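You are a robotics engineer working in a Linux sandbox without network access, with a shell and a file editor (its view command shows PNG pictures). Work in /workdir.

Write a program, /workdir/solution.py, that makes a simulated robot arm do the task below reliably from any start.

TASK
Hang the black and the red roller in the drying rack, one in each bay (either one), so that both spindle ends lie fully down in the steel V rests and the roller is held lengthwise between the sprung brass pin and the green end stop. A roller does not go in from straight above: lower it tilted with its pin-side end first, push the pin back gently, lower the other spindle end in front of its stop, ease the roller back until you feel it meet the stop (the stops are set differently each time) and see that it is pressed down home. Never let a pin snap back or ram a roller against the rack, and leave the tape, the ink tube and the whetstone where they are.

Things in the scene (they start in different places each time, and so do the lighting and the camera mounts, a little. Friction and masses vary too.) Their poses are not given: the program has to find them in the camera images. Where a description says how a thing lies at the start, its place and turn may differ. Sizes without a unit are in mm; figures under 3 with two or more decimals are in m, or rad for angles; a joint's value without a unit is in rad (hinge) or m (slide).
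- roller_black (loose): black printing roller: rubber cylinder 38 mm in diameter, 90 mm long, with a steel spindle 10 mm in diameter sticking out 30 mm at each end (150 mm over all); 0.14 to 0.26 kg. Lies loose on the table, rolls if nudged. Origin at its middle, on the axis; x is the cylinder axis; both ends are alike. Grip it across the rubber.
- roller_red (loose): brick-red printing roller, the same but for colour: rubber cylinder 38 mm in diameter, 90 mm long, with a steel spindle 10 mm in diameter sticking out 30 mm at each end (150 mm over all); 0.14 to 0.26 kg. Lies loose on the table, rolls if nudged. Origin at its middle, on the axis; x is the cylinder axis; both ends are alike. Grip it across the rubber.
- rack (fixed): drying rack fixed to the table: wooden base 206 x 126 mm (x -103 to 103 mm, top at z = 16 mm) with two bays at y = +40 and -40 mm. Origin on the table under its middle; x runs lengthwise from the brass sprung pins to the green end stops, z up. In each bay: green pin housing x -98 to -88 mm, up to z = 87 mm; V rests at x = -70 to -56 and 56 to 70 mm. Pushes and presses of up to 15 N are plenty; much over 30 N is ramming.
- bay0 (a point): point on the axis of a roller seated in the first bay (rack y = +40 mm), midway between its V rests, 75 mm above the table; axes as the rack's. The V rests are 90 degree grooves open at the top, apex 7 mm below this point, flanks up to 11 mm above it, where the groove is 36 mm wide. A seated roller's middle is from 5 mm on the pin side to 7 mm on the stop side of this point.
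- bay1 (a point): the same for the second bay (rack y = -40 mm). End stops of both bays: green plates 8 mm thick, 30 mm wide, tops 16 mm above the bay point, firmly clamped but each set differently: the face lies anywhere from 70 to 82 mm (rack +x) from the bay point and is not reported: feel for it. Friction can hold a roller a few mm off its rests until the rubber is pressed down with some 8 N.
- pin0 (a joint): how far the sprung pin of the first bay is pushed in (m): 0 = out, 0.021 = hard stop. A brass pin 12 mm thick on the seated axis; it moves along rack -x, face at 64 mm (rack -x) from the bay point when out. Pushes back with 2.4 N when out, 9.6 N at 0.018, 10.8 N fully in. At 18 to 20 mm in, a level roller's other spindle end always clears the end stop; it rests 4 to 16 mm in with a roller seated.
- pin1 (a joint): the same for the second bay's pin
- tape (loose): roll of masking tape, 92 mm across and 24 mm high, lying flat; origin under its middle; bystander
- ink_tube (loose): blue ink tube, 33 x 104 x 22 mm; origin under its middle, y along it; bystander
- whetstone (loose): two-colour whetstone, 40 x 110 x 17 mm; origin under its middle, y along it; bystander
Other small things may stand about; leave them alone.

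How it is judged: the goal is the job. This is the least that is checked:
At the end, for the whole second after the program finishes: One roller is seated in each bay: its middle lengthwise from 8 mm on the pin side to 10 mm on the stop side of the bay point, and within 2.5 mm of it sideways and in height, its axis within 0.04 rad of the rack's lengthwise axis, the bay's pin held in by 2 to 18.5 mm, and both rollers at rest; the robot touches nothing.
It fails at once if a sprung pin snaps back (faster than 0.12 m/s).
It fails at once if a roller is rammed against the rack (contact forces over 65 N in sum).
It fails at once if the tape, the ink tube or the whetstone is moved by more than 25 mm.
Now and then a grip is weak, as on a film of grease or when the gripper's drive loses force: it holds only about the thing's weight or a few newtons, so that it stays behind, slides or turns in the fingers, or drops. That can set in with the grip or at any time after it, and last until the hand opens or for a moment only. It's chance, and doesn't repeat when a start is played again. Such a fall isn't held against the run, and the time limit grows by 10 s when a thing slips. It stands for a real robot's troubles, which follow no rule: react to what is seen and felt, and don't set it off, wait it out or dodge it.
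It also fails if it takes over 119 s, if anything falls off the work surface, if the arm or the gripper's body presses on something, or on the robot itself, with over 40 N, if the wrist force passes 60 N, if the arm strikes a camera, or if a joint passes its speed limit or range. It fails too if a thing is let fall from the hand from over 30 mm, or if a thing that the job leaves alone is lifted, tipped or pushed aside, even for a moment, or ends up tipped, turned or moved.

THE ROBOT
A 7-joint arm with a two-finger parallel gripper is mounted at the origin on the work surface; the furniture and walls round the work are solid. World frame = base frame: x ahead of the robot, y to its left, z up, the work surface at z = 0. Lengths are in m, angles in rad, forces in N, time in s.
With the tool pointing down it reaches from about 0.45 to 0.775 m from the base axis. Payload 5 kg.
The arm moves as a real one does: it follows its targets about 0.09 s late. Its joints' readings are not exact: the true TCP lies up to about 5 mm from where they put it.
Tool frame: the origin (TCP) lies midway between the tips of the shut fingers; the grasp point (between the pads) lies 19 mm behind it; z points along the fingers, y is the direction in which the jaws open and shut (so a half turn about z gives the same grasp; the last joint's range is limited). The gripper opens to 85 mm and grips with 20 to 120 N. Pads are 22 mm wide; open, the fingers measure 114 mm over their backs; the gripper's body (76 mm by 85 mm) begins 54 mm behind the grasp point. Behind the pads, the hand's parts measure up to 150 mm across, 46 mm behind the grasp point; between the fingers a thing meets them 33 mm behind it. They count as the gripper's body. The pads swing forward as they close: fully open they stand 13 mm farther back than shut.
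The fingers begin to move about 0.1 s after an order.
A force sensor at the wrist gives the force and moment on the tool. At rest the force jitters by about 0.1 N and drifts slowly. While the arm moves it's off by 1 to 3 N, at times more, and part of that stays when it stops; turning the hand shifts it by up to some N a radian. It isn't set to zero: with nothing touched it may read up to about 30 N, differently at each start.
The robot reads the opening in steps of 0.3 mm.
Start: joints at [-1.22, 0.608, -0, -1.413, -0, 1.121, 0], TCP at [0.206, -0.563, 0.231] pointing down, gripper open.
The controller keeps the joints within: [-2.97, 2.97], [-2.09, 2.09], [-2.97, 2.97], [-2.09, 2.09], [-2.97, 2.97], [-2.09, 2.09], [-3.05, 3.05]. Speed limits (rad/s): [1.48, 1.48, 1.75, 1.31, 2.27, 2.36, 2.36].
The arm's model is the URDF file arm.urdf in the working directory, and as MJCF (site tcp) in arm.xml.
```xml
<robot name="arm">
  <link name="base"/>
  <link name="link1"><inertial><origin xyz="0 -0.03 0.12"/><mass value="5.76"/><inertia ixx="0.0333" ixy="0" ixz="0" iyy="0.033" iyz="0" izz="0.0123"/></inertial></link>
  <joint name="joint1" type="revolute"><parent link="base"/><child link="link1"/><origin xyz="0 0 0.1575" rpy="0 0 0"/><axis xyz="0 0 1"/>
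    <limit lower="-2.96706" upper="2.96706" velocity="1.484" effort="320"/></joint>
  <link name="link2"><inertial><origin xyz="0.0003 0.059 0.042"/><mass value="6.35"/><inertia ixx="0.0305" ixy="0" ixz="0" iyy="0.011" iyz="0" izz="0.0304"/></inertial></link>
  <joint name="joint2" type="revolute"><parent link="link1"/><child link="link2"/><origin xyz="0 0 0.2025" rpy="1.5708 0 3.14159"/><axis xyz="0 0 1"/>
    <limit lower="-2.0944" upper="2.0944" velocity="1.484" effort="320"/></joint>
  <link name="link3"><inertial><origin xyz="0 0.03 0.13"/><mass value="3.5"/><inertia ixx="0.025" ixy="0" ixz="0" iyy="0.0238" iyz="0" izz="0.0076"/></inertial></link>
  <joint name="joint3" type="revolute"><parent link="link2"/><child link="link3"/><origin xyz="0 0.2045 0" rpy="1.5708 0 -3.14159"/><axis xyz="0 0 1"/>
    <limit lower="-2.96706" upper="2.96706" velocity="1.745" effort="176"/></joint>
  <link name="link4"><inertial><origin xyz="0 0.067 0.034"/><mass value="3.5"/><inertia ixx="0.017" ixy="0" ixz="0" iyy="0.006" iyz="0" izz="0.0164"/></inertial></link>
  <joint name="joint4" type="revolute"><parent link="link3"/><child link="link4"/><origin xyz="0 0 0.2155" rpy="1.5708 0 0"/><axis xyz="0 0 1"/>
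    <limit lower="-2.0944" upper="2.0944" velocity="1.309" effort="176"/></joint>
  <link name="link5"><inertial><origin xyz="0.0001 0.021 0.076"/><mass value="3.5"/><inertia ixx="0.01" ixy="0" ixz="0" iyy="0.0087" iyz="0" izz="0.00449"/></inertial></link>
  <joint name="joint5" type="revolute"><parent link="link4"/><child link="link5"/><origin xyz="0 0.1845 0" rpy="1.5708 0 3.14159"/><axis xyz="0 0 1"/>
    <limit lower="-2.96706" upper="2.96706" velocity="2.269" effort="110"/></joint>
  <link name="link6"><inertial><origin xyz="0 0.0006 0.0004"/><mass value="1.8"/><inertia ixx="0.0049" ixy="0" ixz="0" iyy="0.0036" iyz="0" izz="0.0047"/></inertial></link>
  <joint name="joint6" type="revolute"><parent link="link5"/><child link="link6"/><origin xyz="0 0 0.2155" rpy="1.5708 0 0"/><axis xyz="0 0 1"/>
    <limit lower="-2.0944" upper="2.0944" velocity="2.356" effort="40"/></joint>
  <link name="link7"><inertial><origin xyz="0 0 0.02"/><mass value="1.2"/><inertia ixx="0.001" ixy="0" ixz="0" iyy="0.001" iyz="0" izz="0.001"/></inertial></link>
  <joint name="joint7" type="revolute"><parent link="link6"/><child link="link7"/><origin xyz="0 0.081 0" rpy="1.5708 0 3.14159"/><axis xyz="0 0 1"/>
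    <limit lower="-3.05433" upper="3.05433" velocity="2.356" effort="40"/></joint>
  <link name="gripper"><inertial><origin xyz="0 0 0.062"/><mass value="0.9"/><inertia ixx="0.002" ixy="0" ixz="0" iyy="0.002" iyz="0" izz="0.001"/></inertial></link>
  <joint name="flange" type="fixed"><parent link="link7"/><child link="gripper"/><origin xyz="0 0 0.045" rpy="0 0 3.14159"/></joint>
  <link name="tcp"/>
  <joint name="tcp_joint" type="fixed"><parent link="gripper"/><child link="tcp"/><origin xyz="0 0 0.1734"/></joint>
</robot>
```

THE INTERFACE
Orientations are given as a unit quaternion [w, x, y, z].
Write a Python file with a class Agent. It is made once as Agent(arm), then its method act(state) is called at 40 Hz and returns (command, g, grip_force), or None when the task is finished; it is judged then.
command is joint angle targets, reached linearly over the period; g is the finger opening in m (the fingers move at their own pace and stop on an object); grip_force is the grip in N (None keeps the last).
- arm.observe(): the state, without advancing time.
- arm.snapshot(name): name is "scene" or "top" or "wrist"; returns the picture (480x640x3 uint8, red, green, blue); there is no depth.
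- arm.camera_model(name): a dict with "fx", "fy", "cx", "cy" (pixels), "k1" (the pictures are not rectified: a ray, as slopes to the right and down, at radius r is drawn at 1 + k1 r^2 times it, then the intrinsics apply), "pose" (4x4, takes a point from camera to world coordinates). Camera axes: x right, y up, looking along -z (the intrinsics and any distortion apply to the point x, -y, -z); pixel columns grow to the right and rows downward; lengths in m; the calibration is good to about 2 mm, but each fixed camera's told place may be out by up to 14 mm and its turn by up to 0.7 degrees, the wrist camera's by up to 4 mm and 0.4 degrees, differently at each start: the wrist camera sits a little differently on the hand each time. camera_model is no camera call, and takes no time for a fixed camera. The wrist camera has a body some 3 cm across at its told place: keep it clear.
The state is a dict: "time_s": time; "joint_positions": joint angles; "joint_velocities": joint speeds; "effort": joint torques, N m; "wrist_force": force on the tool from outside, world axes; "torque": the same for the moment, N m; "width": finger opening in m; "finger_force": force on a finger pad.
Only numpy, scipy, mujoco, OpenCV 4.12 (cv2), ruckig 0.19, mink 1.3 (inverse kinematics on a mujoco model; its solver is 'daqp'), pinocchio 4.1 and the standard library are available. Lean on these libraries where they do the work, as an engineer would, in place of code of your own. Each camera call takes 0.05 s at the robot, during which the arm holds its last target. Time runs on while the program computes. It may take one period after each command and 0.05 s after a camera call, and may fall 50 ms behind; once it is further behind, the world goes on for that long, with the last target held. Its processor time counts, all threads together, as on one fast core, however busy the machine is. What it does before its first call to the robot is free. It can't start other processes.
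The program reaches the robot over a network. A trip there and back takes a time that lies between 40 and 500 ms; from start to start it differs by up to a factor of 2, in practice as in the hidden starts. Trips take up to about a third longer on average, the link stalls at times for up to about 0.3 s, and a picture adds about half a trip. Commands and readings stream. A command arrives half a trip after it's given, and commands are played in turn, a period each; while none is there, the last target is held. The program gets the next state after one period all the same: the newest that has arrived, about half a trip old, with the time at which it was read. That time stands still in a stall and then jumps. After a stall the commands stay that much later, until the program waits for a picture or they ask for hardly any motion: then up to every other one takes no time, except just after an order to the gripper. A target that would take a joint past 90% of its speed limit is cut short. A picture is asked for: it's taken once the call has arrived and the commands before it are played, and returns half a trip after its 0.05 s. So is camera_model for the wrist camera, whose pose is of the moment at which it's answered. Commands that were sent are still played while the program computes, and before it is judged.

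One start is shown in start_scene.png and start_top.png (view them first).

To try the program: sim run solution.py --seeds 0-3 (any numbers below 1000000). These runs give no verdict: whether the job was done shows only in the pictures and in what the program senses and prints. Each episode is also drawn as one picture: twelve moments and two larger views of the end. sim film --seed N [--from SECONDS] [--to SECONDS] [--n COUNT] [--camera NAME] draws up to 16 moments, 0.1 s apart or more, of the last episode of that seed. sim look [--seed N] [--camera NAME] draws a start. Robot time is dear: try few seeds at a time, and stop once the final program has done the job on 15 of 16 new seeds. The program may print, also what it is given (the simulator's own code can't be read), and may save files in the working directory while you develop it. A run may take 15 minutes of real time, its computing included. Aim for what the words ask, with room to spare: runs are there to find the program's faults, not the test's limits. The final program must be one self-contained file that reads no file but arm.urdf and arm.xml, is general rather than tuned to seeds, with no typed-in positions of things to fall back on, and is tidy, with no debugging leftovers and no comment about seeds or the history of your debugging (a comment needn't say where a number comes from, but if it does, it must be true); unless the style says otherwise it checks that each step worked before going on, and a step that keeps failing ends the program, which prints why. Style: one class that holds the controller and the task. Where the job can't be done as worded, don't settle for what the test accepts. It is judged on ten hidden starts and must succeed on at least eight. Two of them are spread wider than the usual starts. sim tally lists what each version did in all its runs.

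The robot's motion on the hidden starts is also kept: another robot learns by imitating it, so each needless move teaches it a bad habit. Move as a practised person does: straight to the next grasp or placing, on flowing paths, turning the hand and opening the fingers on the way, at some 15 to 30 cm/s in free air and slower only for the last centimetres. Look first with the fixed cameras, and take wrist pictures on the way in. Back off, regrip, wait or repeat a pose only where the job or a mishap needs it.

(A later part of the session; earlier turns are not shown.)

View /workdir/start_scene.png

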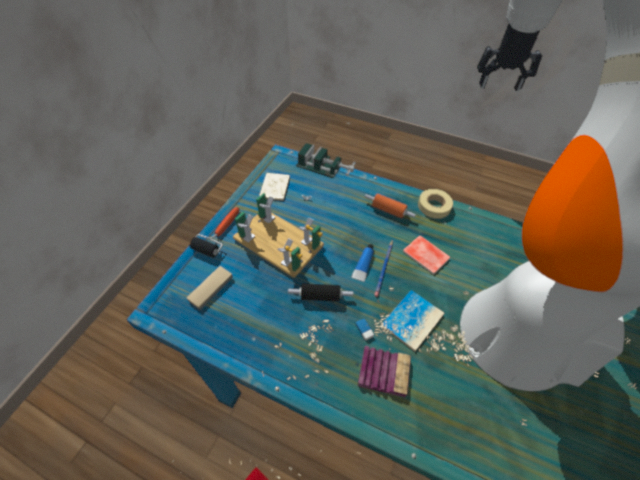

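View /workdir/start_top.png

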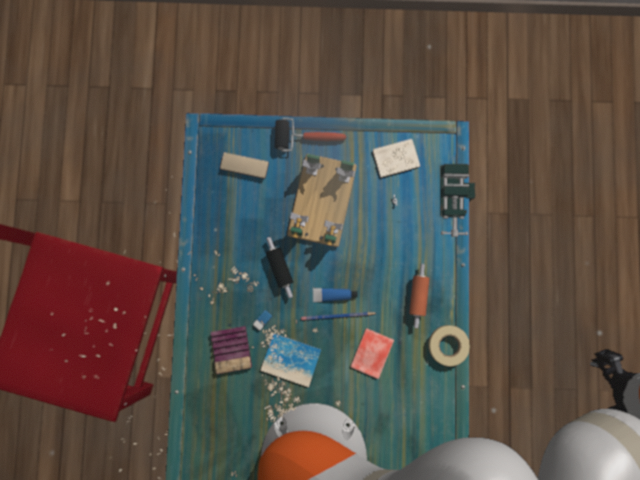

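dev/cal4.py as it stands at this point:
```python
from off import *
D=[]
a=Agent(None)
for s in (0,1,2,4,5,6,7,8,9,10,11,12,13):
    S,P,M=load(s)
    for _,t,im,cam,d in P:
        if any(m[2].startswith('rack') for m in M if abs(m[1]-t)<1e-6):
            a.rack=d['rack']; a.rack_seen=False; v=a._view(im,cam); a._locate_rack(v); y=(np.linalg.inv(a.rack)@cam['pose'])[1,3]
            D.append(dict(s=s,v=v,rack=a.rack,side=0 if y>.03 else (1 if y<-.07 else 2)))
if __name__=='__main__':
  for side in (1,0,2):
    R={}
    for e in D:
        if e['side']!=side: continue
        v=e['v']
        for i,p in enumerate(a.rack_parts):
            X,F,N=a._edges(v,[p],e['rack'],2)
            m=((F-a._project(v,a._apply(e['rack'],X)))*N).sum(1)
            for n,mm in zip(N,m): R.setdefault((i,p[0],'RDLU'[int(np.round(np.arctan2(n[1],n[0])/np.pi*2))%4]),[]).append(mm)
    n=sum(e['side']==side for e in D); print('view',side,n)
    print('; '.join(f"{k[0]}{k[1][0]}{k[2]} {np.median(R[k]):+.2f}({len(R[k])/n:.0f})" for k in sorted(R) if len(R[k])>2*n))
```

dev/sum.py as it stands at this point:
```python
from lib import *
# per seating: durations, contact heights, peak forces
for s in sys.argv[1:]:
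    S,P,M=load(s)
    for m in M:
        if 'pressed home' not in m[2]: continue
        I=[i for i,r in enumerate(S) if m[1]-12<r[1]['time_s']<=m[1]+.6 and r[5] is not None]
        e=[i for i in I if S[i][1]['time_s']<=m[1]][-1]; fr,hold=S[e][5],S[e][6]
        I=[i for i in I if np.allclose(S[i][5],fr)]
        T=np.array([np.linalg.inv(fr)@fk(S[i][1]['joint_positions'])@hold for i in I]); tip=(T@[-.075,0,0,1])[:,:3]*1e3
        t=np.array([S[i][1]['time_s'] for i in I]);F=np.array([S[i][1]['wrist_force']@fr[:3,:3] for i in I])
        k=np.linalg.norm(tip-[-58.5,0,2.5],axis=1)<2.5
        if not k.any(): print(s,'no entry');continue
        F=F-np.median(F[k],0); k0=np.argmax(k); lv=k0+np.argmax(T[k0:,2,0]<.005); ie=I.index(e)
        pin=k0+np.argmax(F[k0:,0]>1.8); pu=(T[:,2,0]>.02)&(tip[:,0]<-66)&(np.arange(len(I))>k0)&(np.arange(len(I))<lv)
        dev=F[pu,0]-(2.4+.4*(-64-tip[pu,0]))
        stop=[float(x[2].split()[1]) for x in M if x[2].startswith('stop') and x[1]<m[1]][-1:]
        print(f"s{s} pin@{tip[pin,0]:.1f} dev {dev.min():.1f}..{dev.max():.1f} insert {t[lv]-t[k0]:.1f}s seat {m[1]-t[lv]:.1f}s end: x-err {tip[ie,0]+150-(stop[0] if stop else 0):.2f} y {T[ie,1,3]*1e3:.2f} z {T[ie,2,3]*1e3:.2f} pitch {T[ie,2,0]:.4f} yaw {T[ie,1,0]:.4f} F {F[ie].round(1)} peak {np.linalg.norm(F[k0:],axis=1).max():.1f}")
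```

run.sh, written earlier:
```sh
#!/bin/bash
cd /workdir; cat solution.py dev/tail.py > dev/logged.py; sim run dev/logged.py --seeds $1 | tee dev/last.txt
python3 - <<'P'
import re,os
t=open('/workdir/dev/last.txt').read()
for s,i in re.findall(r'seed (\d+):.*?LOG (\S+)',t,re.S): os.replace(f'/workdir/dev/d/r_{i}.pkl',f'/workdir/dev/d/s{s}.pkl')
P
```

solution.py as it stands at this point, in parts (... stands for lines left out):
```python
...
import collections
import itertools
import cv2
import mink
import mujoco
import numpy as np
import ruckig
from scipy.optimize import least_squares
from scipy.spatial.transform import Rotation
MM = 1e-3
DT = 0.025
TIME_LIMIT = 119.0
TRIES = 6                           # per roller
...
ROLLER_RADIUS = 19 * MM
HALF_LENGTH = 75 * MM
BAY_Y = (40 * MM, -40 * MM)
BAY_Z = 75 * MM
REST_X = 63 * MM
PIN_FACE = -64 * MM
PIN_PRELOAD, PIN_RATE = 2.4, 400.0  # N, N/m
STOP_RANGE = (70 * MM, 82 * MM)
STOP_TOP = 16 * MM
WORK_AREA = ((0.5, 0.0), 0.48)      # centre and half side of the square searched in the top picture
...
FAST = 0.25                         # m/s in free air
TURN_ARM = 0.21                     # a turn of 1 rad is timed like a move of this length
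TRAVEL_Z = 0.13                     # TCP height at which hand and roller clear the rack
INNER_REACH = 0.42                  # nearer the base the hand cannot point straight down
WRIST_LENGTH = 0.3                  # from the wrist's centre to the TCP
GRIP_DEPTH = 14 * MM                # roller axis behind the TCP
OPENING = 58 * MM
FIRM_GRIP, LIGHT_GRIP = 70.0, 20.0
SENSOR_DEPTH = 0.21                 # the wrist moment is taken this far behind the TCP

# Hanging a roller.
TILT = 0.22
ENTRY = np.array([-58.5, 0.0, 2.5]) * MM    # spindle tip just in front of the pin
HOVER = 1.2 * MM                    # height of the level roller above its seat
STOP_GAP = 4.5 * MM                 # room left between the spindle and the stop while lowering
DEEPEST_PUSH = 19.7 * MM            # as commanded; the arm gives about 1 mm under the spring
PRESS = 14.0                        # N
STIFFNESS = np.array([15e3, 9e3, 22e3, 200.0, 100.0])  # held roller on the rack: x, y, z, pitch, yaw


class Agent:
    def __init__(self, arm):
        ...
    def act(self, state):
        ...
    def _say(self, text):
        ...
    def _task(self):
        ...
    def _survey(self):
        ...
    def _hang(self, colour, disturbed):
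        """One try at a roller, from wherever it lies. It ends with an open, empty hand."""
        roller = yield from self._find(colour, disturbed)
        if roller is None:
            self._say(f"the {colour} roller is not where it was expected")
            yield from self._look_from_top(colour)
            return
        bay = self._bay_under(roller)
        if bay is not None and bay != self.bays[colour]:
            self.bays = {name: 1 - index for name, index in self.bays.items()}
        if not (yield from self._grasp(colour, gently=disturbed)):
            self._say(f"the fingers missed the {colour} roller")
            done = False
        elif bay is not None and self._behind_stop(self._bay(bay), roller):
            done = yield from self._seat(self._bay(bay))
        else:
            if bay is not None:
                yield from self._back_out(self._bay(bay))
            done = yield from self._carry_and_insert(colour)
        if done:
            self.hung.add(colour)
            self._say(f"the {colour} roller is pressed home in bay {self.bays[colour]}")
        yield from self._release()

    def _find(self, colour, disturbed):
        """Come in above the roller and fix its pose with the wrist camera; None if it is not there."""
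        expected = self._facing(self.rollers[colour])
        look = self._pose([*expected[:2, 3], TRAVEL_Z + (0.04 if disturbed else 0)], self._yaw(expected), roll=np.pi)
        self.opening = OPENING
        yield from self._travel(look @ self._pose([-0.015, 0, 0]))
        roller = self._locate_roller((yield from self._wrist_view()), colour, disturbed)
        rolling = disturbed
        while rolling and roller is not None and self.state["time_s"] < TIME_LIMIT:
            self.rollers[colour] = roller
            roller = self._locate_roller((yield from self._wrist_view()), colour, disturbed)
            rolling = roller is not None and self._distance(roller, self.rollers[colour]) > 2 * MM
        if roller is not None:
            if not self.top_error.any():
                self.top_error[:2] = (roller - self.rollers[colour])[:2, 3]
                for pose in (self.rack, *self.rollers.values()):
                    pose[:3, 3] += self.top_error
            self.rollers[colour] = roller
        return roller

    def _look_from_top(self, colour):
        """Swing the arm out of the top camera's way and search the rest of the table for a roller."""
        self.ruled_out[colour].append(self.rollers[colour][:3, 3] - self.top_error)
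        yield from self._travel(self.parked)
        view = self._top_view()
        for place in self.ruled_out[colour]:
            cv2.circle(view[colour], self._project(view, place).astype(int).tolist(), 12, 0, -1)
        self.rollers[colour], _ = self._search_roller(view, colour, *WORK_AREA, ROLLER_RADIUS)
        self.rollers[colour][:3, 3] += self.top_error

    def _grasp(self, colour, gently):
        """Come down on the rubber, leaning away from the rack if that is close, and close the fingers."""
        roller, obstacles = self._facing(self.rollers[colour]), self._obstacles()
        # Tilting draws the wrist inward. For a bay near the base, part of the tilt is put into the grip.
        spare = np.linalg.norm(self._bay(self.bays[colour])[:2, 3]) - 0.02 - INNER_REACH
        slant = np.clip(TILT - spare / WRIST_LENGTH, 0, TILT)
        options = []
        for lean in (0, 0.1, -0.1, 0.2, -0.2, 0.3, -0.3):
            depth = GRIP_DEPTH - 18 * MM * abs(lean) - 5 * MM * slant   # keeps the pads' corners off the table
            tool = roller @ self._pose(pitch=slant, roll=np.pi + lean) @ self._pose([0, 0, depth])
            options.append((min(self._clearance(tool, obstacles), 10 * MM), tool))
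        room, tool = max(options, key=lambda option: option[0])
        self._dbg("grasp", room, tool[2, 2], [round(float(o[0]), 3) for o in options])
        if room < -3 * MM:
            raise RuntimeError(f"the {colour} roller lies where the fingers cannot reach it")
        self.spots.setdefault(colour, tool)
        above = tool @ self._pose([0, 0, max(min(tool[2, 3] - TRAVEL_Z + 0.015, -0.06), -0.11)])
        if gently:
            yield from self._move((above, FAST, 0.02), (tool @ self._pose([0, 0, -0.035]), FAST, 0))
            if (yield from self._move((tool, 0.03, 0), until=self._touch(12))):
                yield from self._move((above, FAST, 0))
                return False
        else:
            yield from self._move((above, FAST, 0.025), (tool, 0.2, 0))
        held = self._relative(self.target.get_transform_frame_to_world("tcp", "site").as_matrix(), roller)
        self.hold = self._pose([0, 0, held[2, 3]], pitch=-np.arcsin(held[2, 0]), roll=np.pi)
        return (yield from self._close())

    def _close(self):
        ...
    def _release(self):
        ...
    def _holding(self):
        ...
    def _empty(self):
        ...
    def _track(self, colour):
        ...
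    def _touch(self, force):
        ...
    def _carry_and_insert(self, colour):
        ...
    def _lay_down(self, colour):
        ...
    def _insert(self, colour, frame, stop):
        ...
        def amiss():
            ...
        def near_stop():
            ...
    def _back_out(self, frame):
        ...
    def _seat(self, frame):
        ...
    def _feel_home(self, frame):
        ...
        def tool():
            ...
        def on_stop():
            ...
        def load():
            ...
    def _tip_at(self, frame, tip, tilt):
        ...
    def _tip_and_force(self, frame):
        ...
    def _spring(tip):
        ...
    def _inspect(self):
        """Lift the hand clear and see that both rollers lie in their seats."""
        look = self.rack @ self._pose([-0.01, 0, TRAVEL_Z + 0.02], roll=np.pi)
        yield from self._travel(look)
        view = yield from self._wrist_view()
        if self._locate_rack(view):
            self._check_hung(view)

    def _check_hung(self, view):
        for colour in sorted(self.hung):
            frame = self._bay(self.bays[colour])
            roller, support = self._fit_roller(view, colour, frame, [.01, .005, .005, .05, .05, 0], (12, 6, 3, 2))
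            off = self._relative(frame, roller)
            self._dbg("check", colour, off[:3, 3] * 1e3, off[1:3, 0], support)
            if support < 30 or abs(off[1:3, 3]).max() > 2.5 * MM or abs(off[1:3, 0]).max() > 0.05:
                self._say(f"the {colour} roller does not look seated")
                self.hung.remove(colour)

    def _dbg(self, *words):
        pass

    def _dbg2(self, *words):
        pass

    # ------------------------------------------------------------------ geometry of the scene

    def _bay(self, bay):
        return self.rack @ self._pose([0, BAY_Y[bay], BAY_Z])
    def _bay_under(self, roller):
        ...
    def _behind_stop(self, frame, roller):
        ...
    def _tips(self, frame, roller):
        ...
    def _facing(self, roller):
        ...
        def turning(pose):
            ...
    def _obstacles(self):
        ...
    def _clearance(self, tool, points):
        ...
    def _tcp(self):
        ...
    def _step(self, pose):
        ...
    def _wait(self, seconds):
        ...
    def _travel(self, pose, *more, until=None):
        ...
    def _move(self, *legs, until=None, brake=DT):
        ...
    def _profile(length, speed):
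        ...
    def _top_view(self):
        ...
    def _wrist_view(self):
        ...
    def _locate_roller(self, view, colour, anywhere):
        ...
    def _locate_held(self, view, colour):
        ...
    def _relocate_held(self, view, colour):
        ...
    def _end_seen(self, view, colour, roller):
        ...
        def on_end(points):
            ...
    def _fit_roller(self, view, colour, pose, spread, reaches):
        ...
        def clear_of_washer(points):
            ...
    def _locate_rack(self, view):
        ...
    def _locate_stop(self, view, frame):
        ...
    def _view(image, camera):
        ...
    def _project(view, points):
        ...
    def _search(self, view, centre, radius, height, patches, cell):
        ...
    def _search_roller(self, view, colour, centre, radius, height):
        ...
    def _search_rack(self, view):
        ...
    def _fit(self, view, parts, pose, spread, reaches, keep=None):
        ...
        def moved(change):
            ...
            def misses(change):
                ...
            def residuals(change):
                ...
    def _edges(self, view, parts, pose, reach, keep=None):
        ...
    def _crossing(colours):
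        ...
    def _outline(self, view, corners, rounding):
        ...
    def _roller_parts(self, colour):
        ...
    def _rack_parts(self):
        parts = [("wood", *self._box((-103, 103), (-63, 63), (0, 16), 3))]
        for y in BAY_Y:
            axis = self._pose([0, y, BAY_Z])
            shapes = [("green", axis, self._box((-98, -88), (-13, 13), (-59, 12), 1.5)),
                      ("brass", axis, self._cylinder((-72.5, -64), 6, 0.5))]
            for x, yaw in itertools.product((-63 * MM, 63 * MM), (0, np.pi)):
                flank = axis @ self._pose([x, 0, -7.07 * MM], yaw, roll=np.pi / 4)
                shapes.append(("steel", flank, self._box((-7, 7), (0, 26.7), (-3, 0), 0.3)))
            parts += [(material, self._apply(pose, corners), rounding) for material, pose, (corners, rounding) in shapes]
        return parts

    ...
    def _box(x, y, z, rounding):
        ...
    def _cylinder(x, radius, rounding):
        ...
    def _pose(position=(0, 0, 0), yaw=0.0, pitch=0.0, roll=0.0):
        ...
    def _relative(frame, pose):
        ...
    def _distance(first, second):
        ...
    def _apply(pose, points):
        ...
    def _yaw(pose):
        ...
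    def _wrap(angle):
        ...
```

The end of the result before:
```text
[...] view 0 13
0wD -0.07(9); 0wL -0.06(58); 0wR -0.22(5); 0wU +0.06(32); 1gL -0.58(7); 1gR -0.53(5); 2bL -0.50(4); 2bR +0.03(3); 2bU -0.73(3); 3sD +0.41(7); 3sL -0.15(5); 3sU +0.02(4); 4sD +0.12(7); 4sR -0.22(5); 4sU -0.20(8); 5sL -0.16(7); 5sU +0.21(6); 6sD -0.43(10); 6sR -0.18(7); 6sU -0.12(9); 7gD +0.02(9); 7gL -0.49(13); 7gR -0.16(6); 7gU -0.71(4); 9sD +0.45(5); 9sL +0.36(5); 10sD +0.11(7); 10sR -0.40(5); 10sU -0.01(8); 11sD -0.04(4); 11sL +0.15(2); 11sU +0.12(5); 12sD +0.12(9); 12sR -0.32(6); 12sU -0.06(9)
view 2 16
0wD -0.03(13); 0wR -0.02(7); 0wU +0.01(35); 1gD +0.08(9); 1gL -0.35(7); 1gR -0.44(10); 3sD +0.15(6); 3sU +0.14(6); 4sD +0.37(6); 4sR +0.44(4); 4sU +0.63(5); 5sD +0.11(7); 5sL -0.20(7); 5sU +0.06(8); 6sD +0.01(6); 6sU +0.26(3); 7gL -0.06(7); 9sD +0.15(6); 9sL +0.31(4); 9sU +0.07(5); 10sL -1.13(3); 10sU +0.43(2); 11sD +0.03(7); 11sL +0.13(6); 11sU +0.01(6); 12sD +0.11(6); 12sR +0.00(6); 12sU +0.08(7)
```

```bash
cd /workdir; cat > dev/cal5.py <<'E'
from cal4 import *
d=dict(L=103,W=63,z0=0,zt=16,rb=3,hw=13,hx0=-98,hx1=-88,ht=12,rg=1.5,pr=6,pl=-72.5,vx=7,vl=26.7,vt=3,rv=.3,az=-7.07)
def parts(d):
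    P=[("wood",*a._box((-d['L'],d['L']),(-d['W'],d['W']),(d['z0'],d['zt']),d['rb']))]
    for y in BAY_Y:
        ax=a._pose([0,y,BAY_Z]); sh=[("green",ax,a._box((d['hx0'],d['hx1']),(-d['hw'],d['hw']),(-59,d['ht']),d['rg'])),("brass",ax,a._cylinder((d['pl'],-64),d['pr'],.5))]
        for x,yaw in itertools.product((-63*MM,63*MM),(0,np.pi)):
            sh.append(("steel",ax@a._pose([x,0,d['az']*MM],yaw,roll=np.pi/4),a._box((-d['vx'],d['vx']),(0,d['vl']),(-d['vt'],0),d['rv'])))
        P+=[(m,a._apply(T,c),r) for m,T,(c,r) in sh]
    return P
def score(d,mats):
    P=[p for p in parts(d) if p[0] in mats];t=0
    for e in D:
        v=e['v'];X,F,N=a._edges(v,P,e['rack'],2); m=((F-a._project(v,a._apply(e['rack'],X)))*N).sum(1); t+=np.exp(-m**2/.25).sum()
    return t
def refit(d):
    a.rack_parts=parts(d);ref={};out={0:[],1:[]}
    for e in D: e['rack']=a._fit(e['v'],a.rack_parts,e['rack'],[.01,.01,.005,.05,.005,.005],(4,2,2))[0]; ref[e['s']]=e['rack'] if e['side']==2 else ref.get(e['s'])
    for e in D:
        if e['side']<2 and ref[e['s']] is not None:
            B=a._pose([0,BAY_Y[e['side']],.075]); o=np.linalg.inv(ref[e['s']]@B)@e['rack']@B; out[e['side']].append([*o[:3,3]*1e3,*Rotation.from_matrix(o[:3,:3]).as_rotvec()*100])
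    for k in out: print('  ',k,np.median(out[k],0).round(2),np.std(out[k],0).round(2))
refit(d)
for it in range(4):
    for k,mat in dict(z0='wood',rb='wood',W='wood',L='wood',hw='green',hx0='green',hx1='green',ht='green',rg='green',pr='brass',pl='brass',vx='steel',vl='steel',vt='steel',rv='steel').items():
        st={'z0':2,'rb':.5,'rg':.5,'vl':.4,'vt':.4,'rv':.25,'pl':.4}.get(k,.15)
        d[k]=round(max([d[k]+e*st for e in (0,-1,1,-2,2) if not(k in('rv','rg','rb') and d[k]+e*st<0) and not (k=='rv' and d[k]+e*st>1.2)],key=lambda x:score({**d,k:x},(mat,))),2)
    print(d,score(d,('wood','green','brass','steel'))); refit(d)
im=[e for e in D if e['side']==1]
cv2.imwrite('dev/m.png',np.hstack([cv2.resize(e['v']['image'][20:230,190:280,::-1].astype(np.uint8),None,fx=4,fy=4,interpolation=cv2.INTER_CUBIC) for e in im[:5]]))
E
time python3 dev/cal5.py
```

View /workdir/dev/m.png

```text
   0 [ 0.71  0.24  0.35 -0.17 -0.02 -0.13] [0.38 0.31 0.35 0.25 0.1  0.27]
   1 [-0.26  0.53 -1.26  0.42  0.22  0.13] [0.34 1.41 0.36 0.22 0.09 0.27]
{'L': 103.0, 'W': 63.0, 'z0': 2, 'zt': 16, 'rb': 3.0, 'hw': 12.7, 'hx0': -98.0, 'hx1': -88.3, 'ht': 12.15, 'rg': 1.5, 'pr': 6.0, 'pl': -72.5, 'vx': 7.0, 'vl': 26.7, 'vt': 3.0, 'rv': 0.3, 'az': -7.07} 7498.322006059835
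   0 [ 0.72  0.2   0.48 -0.04 -0.02 -0.08] [0.38 0.31 0.36 0.26 0.1  0.26]
   1 [-0.27  0.64 -1.27  0.39  0.19  0.19] [0.35 1.41 0.37 0.22 0.08 0.27]
{'L': 103.0, 'W': 63.0, 'z0': 4, 'zt': 16, 'rb': 3.0, 'hw': 12.7, 'hx0': -97.85, 'hx1': -88.45, 'ht': 12.3, 'rg': 1.5, 'pr': 6.0, 'pl': -72.5, 'vx': 7.0, 'vl': 26.7, 'vt': 3.0, 'rv': 0.3, 'az': -7.07} 7635.737983653808
   0 [ 0.72  0.22  0.56  0.08 -0.03 -0.09] [0.38 0.31 0.37 0.26 0.09 0.26]
   1 [-0.27  0.55 -1.07  0.36  0.2   0.13] [0.35 1.41 0.36 0.21 0.08 0.26]
{'L': 103.0, 'W': 63.0, 'z0': 4, 'zt': 16, 'rb': 3.0, 'hw': 12.85, 'hx0': -97.7, 'hx1': -88.6, 'ht': 12.45, 'rg': 1.5, 'pr': 6.0, 'pl': -72.5, 'vx': 7.0, 'vl': 26.7, 'vt': 3.0, 'rv': 0.3, 'az': -7.07} 7717.951735456471
   0 [ 0.71  0.24  0.54  0.06 -0.05 -0.11] [0.38 0.31 0.38 0.25 0.09 0.27]
   1 [-0.27  0.55 -1.04  0.37  0.2   0.14] [0.35 1.41 0.37 0.21 0.08 0.25]
{'L': 103.0, 'W': 63.0, 'z0': 4, 'zt': 16, 'rb': 3.0, 'hw': 12.85, 'hx0': -97.7, 'hx1': -88.45, 'ht': 12.45, 'rg': 1.5, 'pr': 6.0, 'pl': -72.5, 'vx': 7.0, 'vl': 26.7, 'vt': 3.0, 'rv': 0.3, 'az': -7.07} 7729.619009398521
   0 [ 0.72  0.24  0.53  0.03 -0.03 -0.11] [0.38 0.31 0.38 0.26 0.09 0.27]
   1 [-0.27  0.54 -1.01  0.36  0.2   0.14] [0.35 1.41 0.37 0.22 0.08 0.25]

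real	0m22.919s
user	0m23.248s
sys	0m0.268s
```

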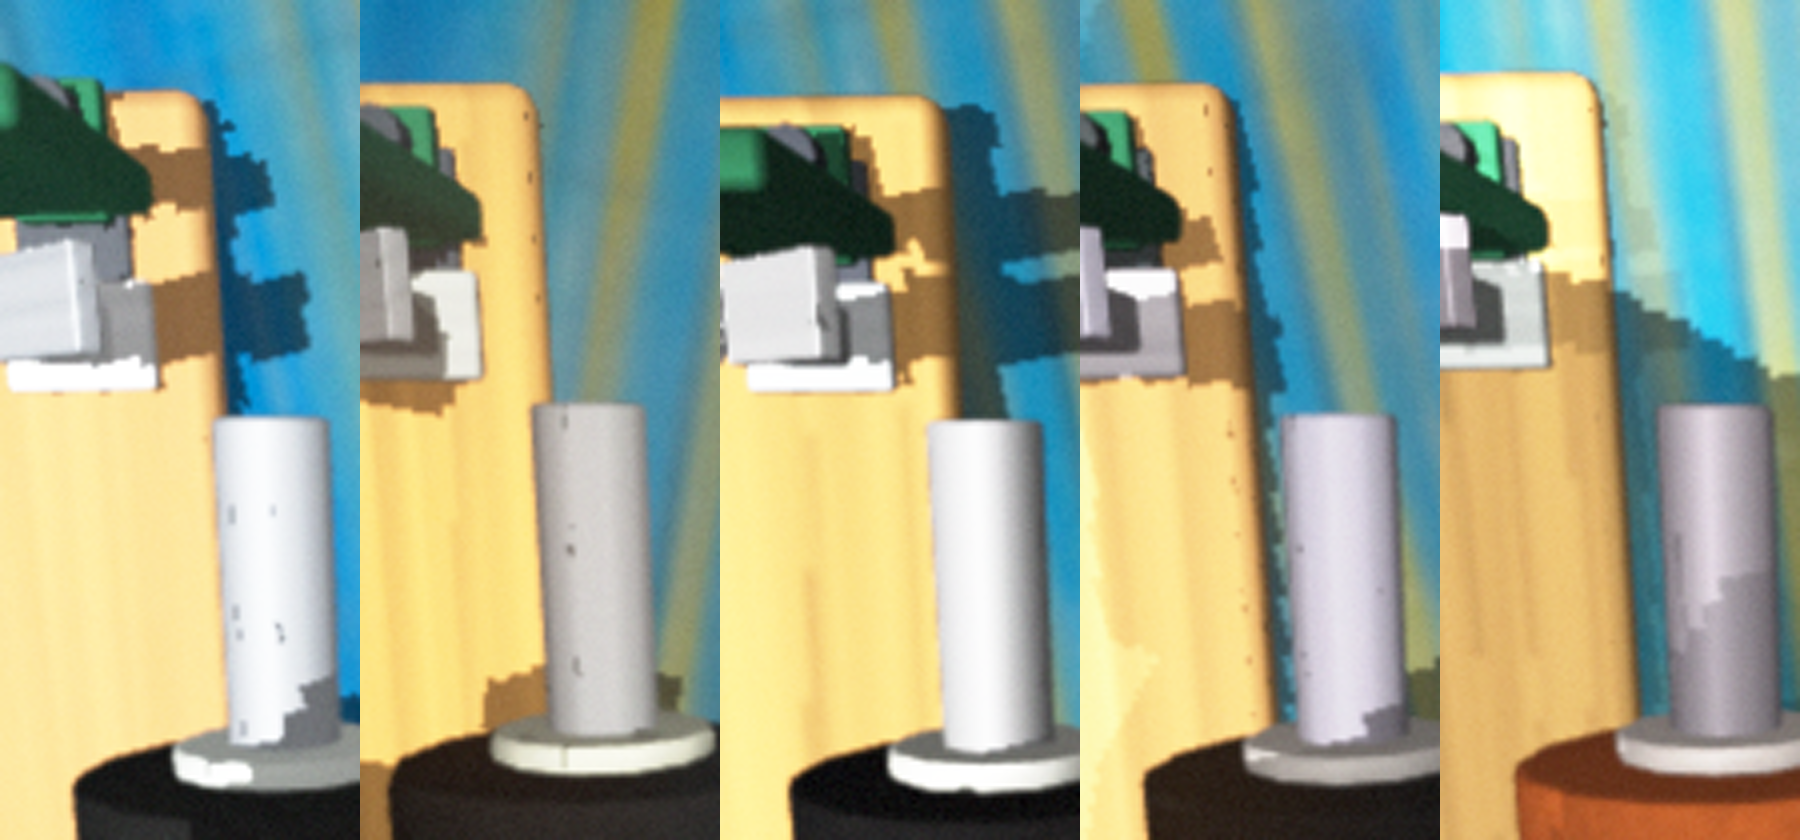

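```bash
cd /workdir; python3 - <<'E'
s=open('solution.py').read()
def rep(a,b):
    global s
    assert s.count(a)==1,(s.count(a),a); s=s.replace(a,b)
rep("(-63, 63), (0, 16), 3)","(-63, 63), (4, 16), 3)")
rep("self._box((-98, -88), (-13, 13), (-59, 12), 1.5)","self._box((-97.8, -88.4), (-12.8, 12.8), (-59, 12.3), 1.5)")
rep("HOVER = 1.2","HOVER = 1.4")
a=s.index("    def _check_hung");b=s.index("    def _dbg(")
s=s[:a]+'''    def _check_hung(self, view):
        """Strike off any hung roller that the picture does not show in its seat."""
        for colour in sorted(self.hung):
            frame = self._bay(self.bays[colour])
            roller, support = self._fit_roller(view, colour, frame, [.01, .005, .005, .05, .05, 0], (12, 6, 3, 2))
            off = self._relative(frame, roller)
            sight = self._relative(frame, view["pose"])[1:3, 3]
            sight /= np.linalg.norm(sight)          # a picture tells much less along the line of sight than across it
            along, across = off[1:3, 3] @ sight, off[1:3, 3] @ [sight[1], -sight[0]]
            self._dbg("check", colour, off[:3, 3] * 1e3, off[1:3, 0], support, along * 1e3, across * 1e3)
            if support < 30 or abs(across) > 2.5 * MM or abs(along) > 5 * MM or abs(off[1, 0]) > 0.035 or abs(off[2, 0]) > 0.07:
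                self._say(f"the {colour} roller does not look seated")
                self.hung.remove(colour)

'''+s[b:]
a=s.index("        roller = self._locate_roller((yield from self._wrist_view()), colour, disturbed)\n        rolling");b=s.index("    def _look_from_top")
s=s[:a]+'''        while self.state["time_s"] < TIME_LIMIT:
            roller = self._locate_roller((yield from self._wrist_view()), colour, disturbed)
            if roller is None:
                break
            moved = (roller - self.rollers[colour])[:2, 3]
            if not self.top_error.any():
                self.top_error[:2] = moved
                for pose in (self.rack, *self.rollers.values()):
                    pose[:3, 3] += self.top_error
            self.rollers[colour] = roller
            if not disturbed or np.linalg.norm(moved) < 2.5 * MM:       # else it may still be rolling
                return roller
        return None

'''+s[b:]
rep("self._grasp(colour, gently=disturbed)","self._grasp(colour)")
rep("def _grasp(self, colour, gently):","def _grasp(self, colour):")
rep("        self.spots.setdefault(colour, tool)\n","        strayed = self._distance(self.spots.setdefault(colour, tool), tool) > 20 * MM\n")
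rep("        if gently:\n","        if strayed:                                 # it may lie against anything: feel the way in\n")
open('solution.py','w').write(s)
E
cat > dev/show.sh <<'E'
grep -v -e "s: rack" -e "s: stop" -e drawn -e LOG -e printed -e "s: grasp 0.01 -1.0" -e "s: roller" -e "s: held" -e "pressed home" /workdir/dev/last.txt | sed 's/(forces smoothed.*limit)//' | cut -c1-180
E
dev/run.sh 14-21 >/dev/null; bash dev/show.sh; python3 dev/sum.py 14 15 16 17 18 19 20 21
```

```text
seed 14: ran (34.43 s, 0.53 s of it while the program computed)
  peaks : {'wrist_N': 17.08, 'joint_speed': 0.62}
     11.8 s: surplus 0.7463 1.2855
     15.5 s: seated [-8.4875  0.6589 14.2033 -0.2419 -0.0139] [ 0.6036 -0.0255 -1.86   -2.2546  0.4133] 1.0
     22.8 s: check red [-2.8752 -1.1009  0.687 ] [-0.0108 -0.0114] 92 0.0551 -1.2965
     27.5 s: surplus 0.5308 1.1506
     31.1 s: seated [-7.9757  0.5235 14.1075 -0.1102 -0.0159] [ 0.3139 -0.1328 -2.1474 -1.251   0.358 ] 1.0
     32.9 s: check black [-4.3637  0.2026 -1.5542] [ 0.0114 -0.0399] 59 -1.5512 -0.2243
     32.9 s: check red [-2.9558 -0.5616  0.4536] [-0.0035 -0.0016] 90 0.4027 -0.5991
     32.9 s: both rollers are seated
seed 15: ran (31.27 s, 0.47 s of it while the program computed)
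  peaks : {'wrist_N': 14.7, 'joint_speed': 0.68}
     11.5 s: surplus 0.6807 1.5971
     14.7 s: seated [-8.4255  0.2335 14.0739 -0.1014  0.0155] [ 1.0286 -0.0977 -0.9164 -0.3912  1.5037] 1.0
     17.0 s: grasp 0.01 -0.9553 [-0.001, -0.002, -0.001, -0.01, 0.004, -0.018, 0.01]
     20.6 s: check red [-0.5159 -0.3203  1.2448] [ 0.0011 -0.0125] 103 0.9504 -0.8653
     24.9 s: surplus 0.5164 1.4371
     28.2 s: seated [-9.0113 -0.0321 14.0066 -0.1217 -0.009 ] [ 0.6141 -0.1985 -1.8876 -1.301   0.6845] 1.0
     29.8 s: check black [ 4.8297 -0.132   1.4877] [ 0.0058 -0.0067] 67 1.4635 0.2979
     29.8 s: check red [-0.3461 -0.2289  0.9021] [ 0.0047 -0.0145] 98 0.8836 -0.2922
     29.8 s: both rollers are seated
seed 16: ran (29.78 s, 0.53 s of it while the program computed)
  peaks : {'wrist_N': 17.09, 'joint_speed': 0.47}
     11.8 s: surplus 0.7077 1.1051
     13.5 s: seated [-9.8375  0.5681 14.2075  0.0133  0.0205] [ 1.3487  0.1891 -0.8337 -0.1488  1.1893] 1.0
     19.7 s: check black [ 4.1925 -0.9927  0.9094] [-0.0083 -0.0127] 70 0.3118 -1.3097
     24.3 s: surplus 0.3568 1.0099
     26.8 s: seated [-8.6581  0.3685 14.2154 -0.12   -0.019 ] [ 0.5059 -0.1118 -2.1761 -1.7381  0.5321] 1.0
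     28.3 s: check black [ 4.4582 -0.785   0.6588] [ 0.0003 -0.0162] 65 0.5931 -0.8358
     28.3 s: check red [-0.1275 -0.7096  0.083 ] [ 0.0085 -0.0289] 87 0.275 -0.6594
     28.3 s: both rollers are seated
seed 17: ran (32.77 s, 0.51 s of it while the program computed)
  peaks : {'wrist_N': 17.4, 'joint_speed': 0.44}
      3.3 s: grasp 0.01 -0.9999 [0.01, 0.01, 0.01, 0.01, 0.01, 0.01, 0.01]
     11.7 s: surplus 0.6015 1.2489
     15.4 s: seated [-8.2491  0.2748 14.1313 -0.1139 -0.011 ] [ 0.5973 -0.2015 -1.435  -0.9937  1.4179] 1.0
     21.9 s: check red [-0.0922 -1.0177  1.9432] [-0.0011  0.0008] 94 1.2025 -1.8346
     26.2 s: surplus 0.4232 1.0944
     29.5 s: seated [-8.5829 -0.0683 14.2223 -0.1008  0.0077] [ 0.561  -0.1455 -1.7024 -1.2981  1.259 ] 1.0
     31.3 s: check black [ 5.1173 -0.7265  0.0857] [ 0.008 -0.026] 88 0.28 -0.6759
     31.3 s: check red [ 0.2157 -0.9727  1.412 ] [-0.0018 -0.0127] 90 1.3242 -1.0891
     31.3 s: both rollers are seated
seed 18: ran (32.04 s, 0.55 s of it while the program computed)
  peaks : {'wrist_N': 16.77, 'joint_speed': 0.41}
      9.0 s: the push on the pin feels wrong
      9.9 s: refit [([0.0036, -0.0013, -0.0223], 88), ([0.0036, -0.0013, -0.0223], 88), ([0.0036, -0.0013, -0.0222], 88), ([0.0036, -0.0013, -0.0224], 88), ([0.0036, -0.0013, -0.02
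     12.7 s: surplus -1.5618 1.346
     15.1 s: seated [-8.7631  0.4496 14.1914 -0.1387  0.0177] [ 0.9328  0.0146 -1.4338 -0.6987  1.5185] 1.0
     20.6 s: check red [-0.2894 -0.4284  1.2246] [-0.0021 -0.0083] 92 0.8583 -0.9729
     25.2 s: surplus 0.4283 1.3171
     29.0 s: seated [-7.6064 -0.027  14.0812 -0.3089  0.0008] [-0.4843 -0.0306 -2.4014 -4.227   1.9117] 1.0
     30.6 s: check black [-3.2026 -0.6256 -0.0693] [ 0.0142 -0.0412] 87 0.1002 -0.6214
     30.6 s: check red [-0.3233 -0.4531  0.914 ] [ 0.0011 -0.0024] 89 0.8693 -0.5339
     30.6 s: both rollers are seated
seed 19: ran (34.77 s, 0.53 s of it while the program computed)
  peaks : {'wrist_N': 16.77, 'joint_speed': 0.66}
     12.1 s: surplus 0.5205 1.0402
     15.2 s: seated [-8.9186  0.4358 14.0176 -0.21    0.0038] [ 0.1628 -0.0773 -1.2496 -1.1941  1.0384] 1.0
     21.4 s: check red [ 0.668  -0.4304  2.4585] [0.0039 0.0122] 93 1.9537 -1.5533
     26.0 s: surplus 0.3041 1.0228
     31.4 s: seated [-7.3706 -0.1318 14.0542  0.0252  0.0028] [-0.2149 -0.1628 -2.6125 -1.7686  0.8498] 1.0
     33.2 s: check black [ 1.7543 -0.6058  0.894 ] [ 0.0046 -0.0134] 61 1.0264 -0.3358
     33.2 s: check red [ 0.8696 -0.8985  1.5974] [-0.0013 -0.0087] 92 1.52 -1.0241
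     33.2 s: both rollers are seated
seed 20: ran (34.24 s, 0.52 s of it while the program computed)
  peaks : {'wrist_N': 16.86, 'joint_speed': 0.68}
     11.6 s: surplus 0.8441 1.591
     14.8 s: seated [-8.7389  0.5319 14.0301 -0.135   0.0005] [ 1.2589  0.0792 -1.4421 -0.8858  0.9853] 1.0
     21.7 s: check red [ 0.8689 -0.3041  1.6207] [-0.0006 -0.0045] 63 1.2701 -1.0517
     26.1 s: surplus 0.6067 1.1996
     31.1 s: seated [-8.4662  0.3746 14.0949 -0.1347 -0.0194] [ 0.9229 -0.1274 -2.1946 -1.1907 -0.1557] 1.0
     32.8 s: check black [ 2.8001  0.0025 -1.0909] [ 0.0148 -0.0445] 84 -1.0517 -0.2899
     32.8 s: check red [ 1.0122 -0.4326  2.3518] [ 0.0007 -0.    ] 57 2.3032 -0.6428
     32.8 s: both rollers are seated
seed 21: ran (28.2 s, 0.57 s of it while the program computed)
  peaks : {'wrist_N': 15.31, 'joint_speed': 0.43}
     11.7 s: surplus 0.7608 1.5468
     13.6 s: seated [-9.3179  0.2443 14.1243  0.0259 -0.014 ] [ 0.9464 -0.159  -0.9437 -0.0889  0.461 ] 1.0
     15.7 s: grasp 0.01 -0.995 [0.009, 0.003, 0.01, -0.001, 0.01, -0.01, 0.01]
     18.9 s: check red [ 4.1965 -1.0925  1.4159] [-0.0084 -0.0122] 114 0.7066 -1.6429
     23.5 s: surplus 0.3976 1.4394
     25.2 s: seated [-9.6072  0.2551 14.1122 -0.0739 -0.0058] [ 0.3045 -0.2448 -1.5276 -0.7453  0.8714] 1.0
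     26.7 s: check black [ 0.9689 -0.0045 -1.0773] [ 0.0134 -0.0404] 86 -1.0364 -0.2941
     26.7 s: check red [ 4.4845 -0.87    1.3294] [-0.0008 -0.0206] 91 1.2477 -0.9835
     26.7 s: both rollers are seated
8 run
s14 pin@-63.5 dev -0.6..1.1 insert 2.9s seat 3.9s end: x-err 0.40 y -0.11 z 0.08 pitch 0.0026 yaw 0.0005 F [-0.6  0.5 14.2] peak 17.3
s14 pin@-64.1 dev -1.3..1.0 insert 2.9s seat 3.8s end: x-err -5.70 y -0.18 z -0.20 pitch 0.0021 yaw 0.0004 F [ 0.6  0.6 14.4] peak 17.6
s15 pin@-63.7 dev -0.5..1.0 insert 2.9s seat 3.4s end: x-err 0.71 y -0.00 z 0.94 pitch 0.0008 yaw 0.0015 F [-1.6 -0.1 14.2] peak 16.2
s15 pin@-64.6 dev -1.3..0.3 insert 2.5s seat 3.5s end: x-err 0.10 y -0.09 z -0.05 pitch 0.0011 yaw 0.0008 F [-3.9  0.6 13.9] peak 16.8
s16 pin@-63.4 dev -0.9..1.3 insert 2.5s seat 2.0s end: x-err 0.77 y 0.19 z 1.06 pitch -0.0002 yaw 0.0010 F [-5.1  0.5 14.6] peak 18.9
s16 pin@-64.2 dev -1.2..1.2 insert 2.8s seat 2.8s end: x-err 0.21 y -0.07 z -0.19 pitch 0.0021 yaw 0.0006 F [-1.7  0.8 14.6] peak 17.4
s17 pin@-64.0 dev -1.0..0.5 insert 2.8s seat 3.9s end: x-err 0.31 y -0.16 z 0.39 pitch 0.0014 yaw 0.0014 F [-1.4  0.3 14.3] peak 17.4
s17 pin@-64.4 dev -1.5..1.0 insert 2.4s seat 3.5s end: x-err 0.00 y -0.10 z 0.03 pitch 0.0012 yaw 0.0013 F [-3.8  0.4 15.2] peak 16.9
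s18 pin@-60.0 dev -1.5..2.5 insert 4.0s seat 2.7s end: x-err 0.60 y 0.05 z 0.44 pitch 0.0009 yaw 0.0014 F [-2.5  0.2 14.9] peak 18.8
s18 pin@-64.6 dev -1.5..0.6 insert 2.9s seat 4.0s end: x-err -0.50 y 0.04 z -0.47 pitch 0.0050 yaw 0.0019 F [ 0.6  0.  14.3] peak 16.5
s19 pin@-63.9 dev -0.8..1.1 insert 2.9s seat 3.1s end: x-err -0.23 y 0.01 z 0.58 pitch 0.0013 yaw 0.0010 F [-2.2  0.6 14.2] peak 16.2
s19 pin@-64.5 dev -1.8..0.9 insert 2.7s seat 5.6s end: x-err -0.57 y -0.08 z -0.73 pitch 0.0023 yaw 0.0008 F [-0.9 -0.5 14.1] peak 16.4
s20 pin@-63.3 dev -0.6..1.3 insert 2.7s seat 3.4s end: x-err 0.84 y 0.02 z 0.37 pitch 0.0009 yaw 0.0009 F [-2.7  1.  14.6] peak 17.4
s20 pin@-63.6 dev -1.0..1.1 insert 2.8s seat 5.0s end: x-err 0.50 y -0.10 z -0.41 pitch 0.0013 yaw -0.0000 F [-2.6  0.8 14.4] peak 16.4
s21 pin@-63.1 dev -1.4..1.3 insert 2.5s seat 2.1s end: x-err 0.36 y -0.10 z 0.83 pitch -0.0001 yaw 0.0005 F [-4.4 -0.3 14.4] peak 17.0
s21 pin@-64.4 dev -1.4..0.7 insert 2.7s seat 2.0s end: x-err -0.08 y -0.10 z 0.40 pitch 0.0009 yaw 0.0009 F [-3.   0.6 14.4] peak 17.6
```

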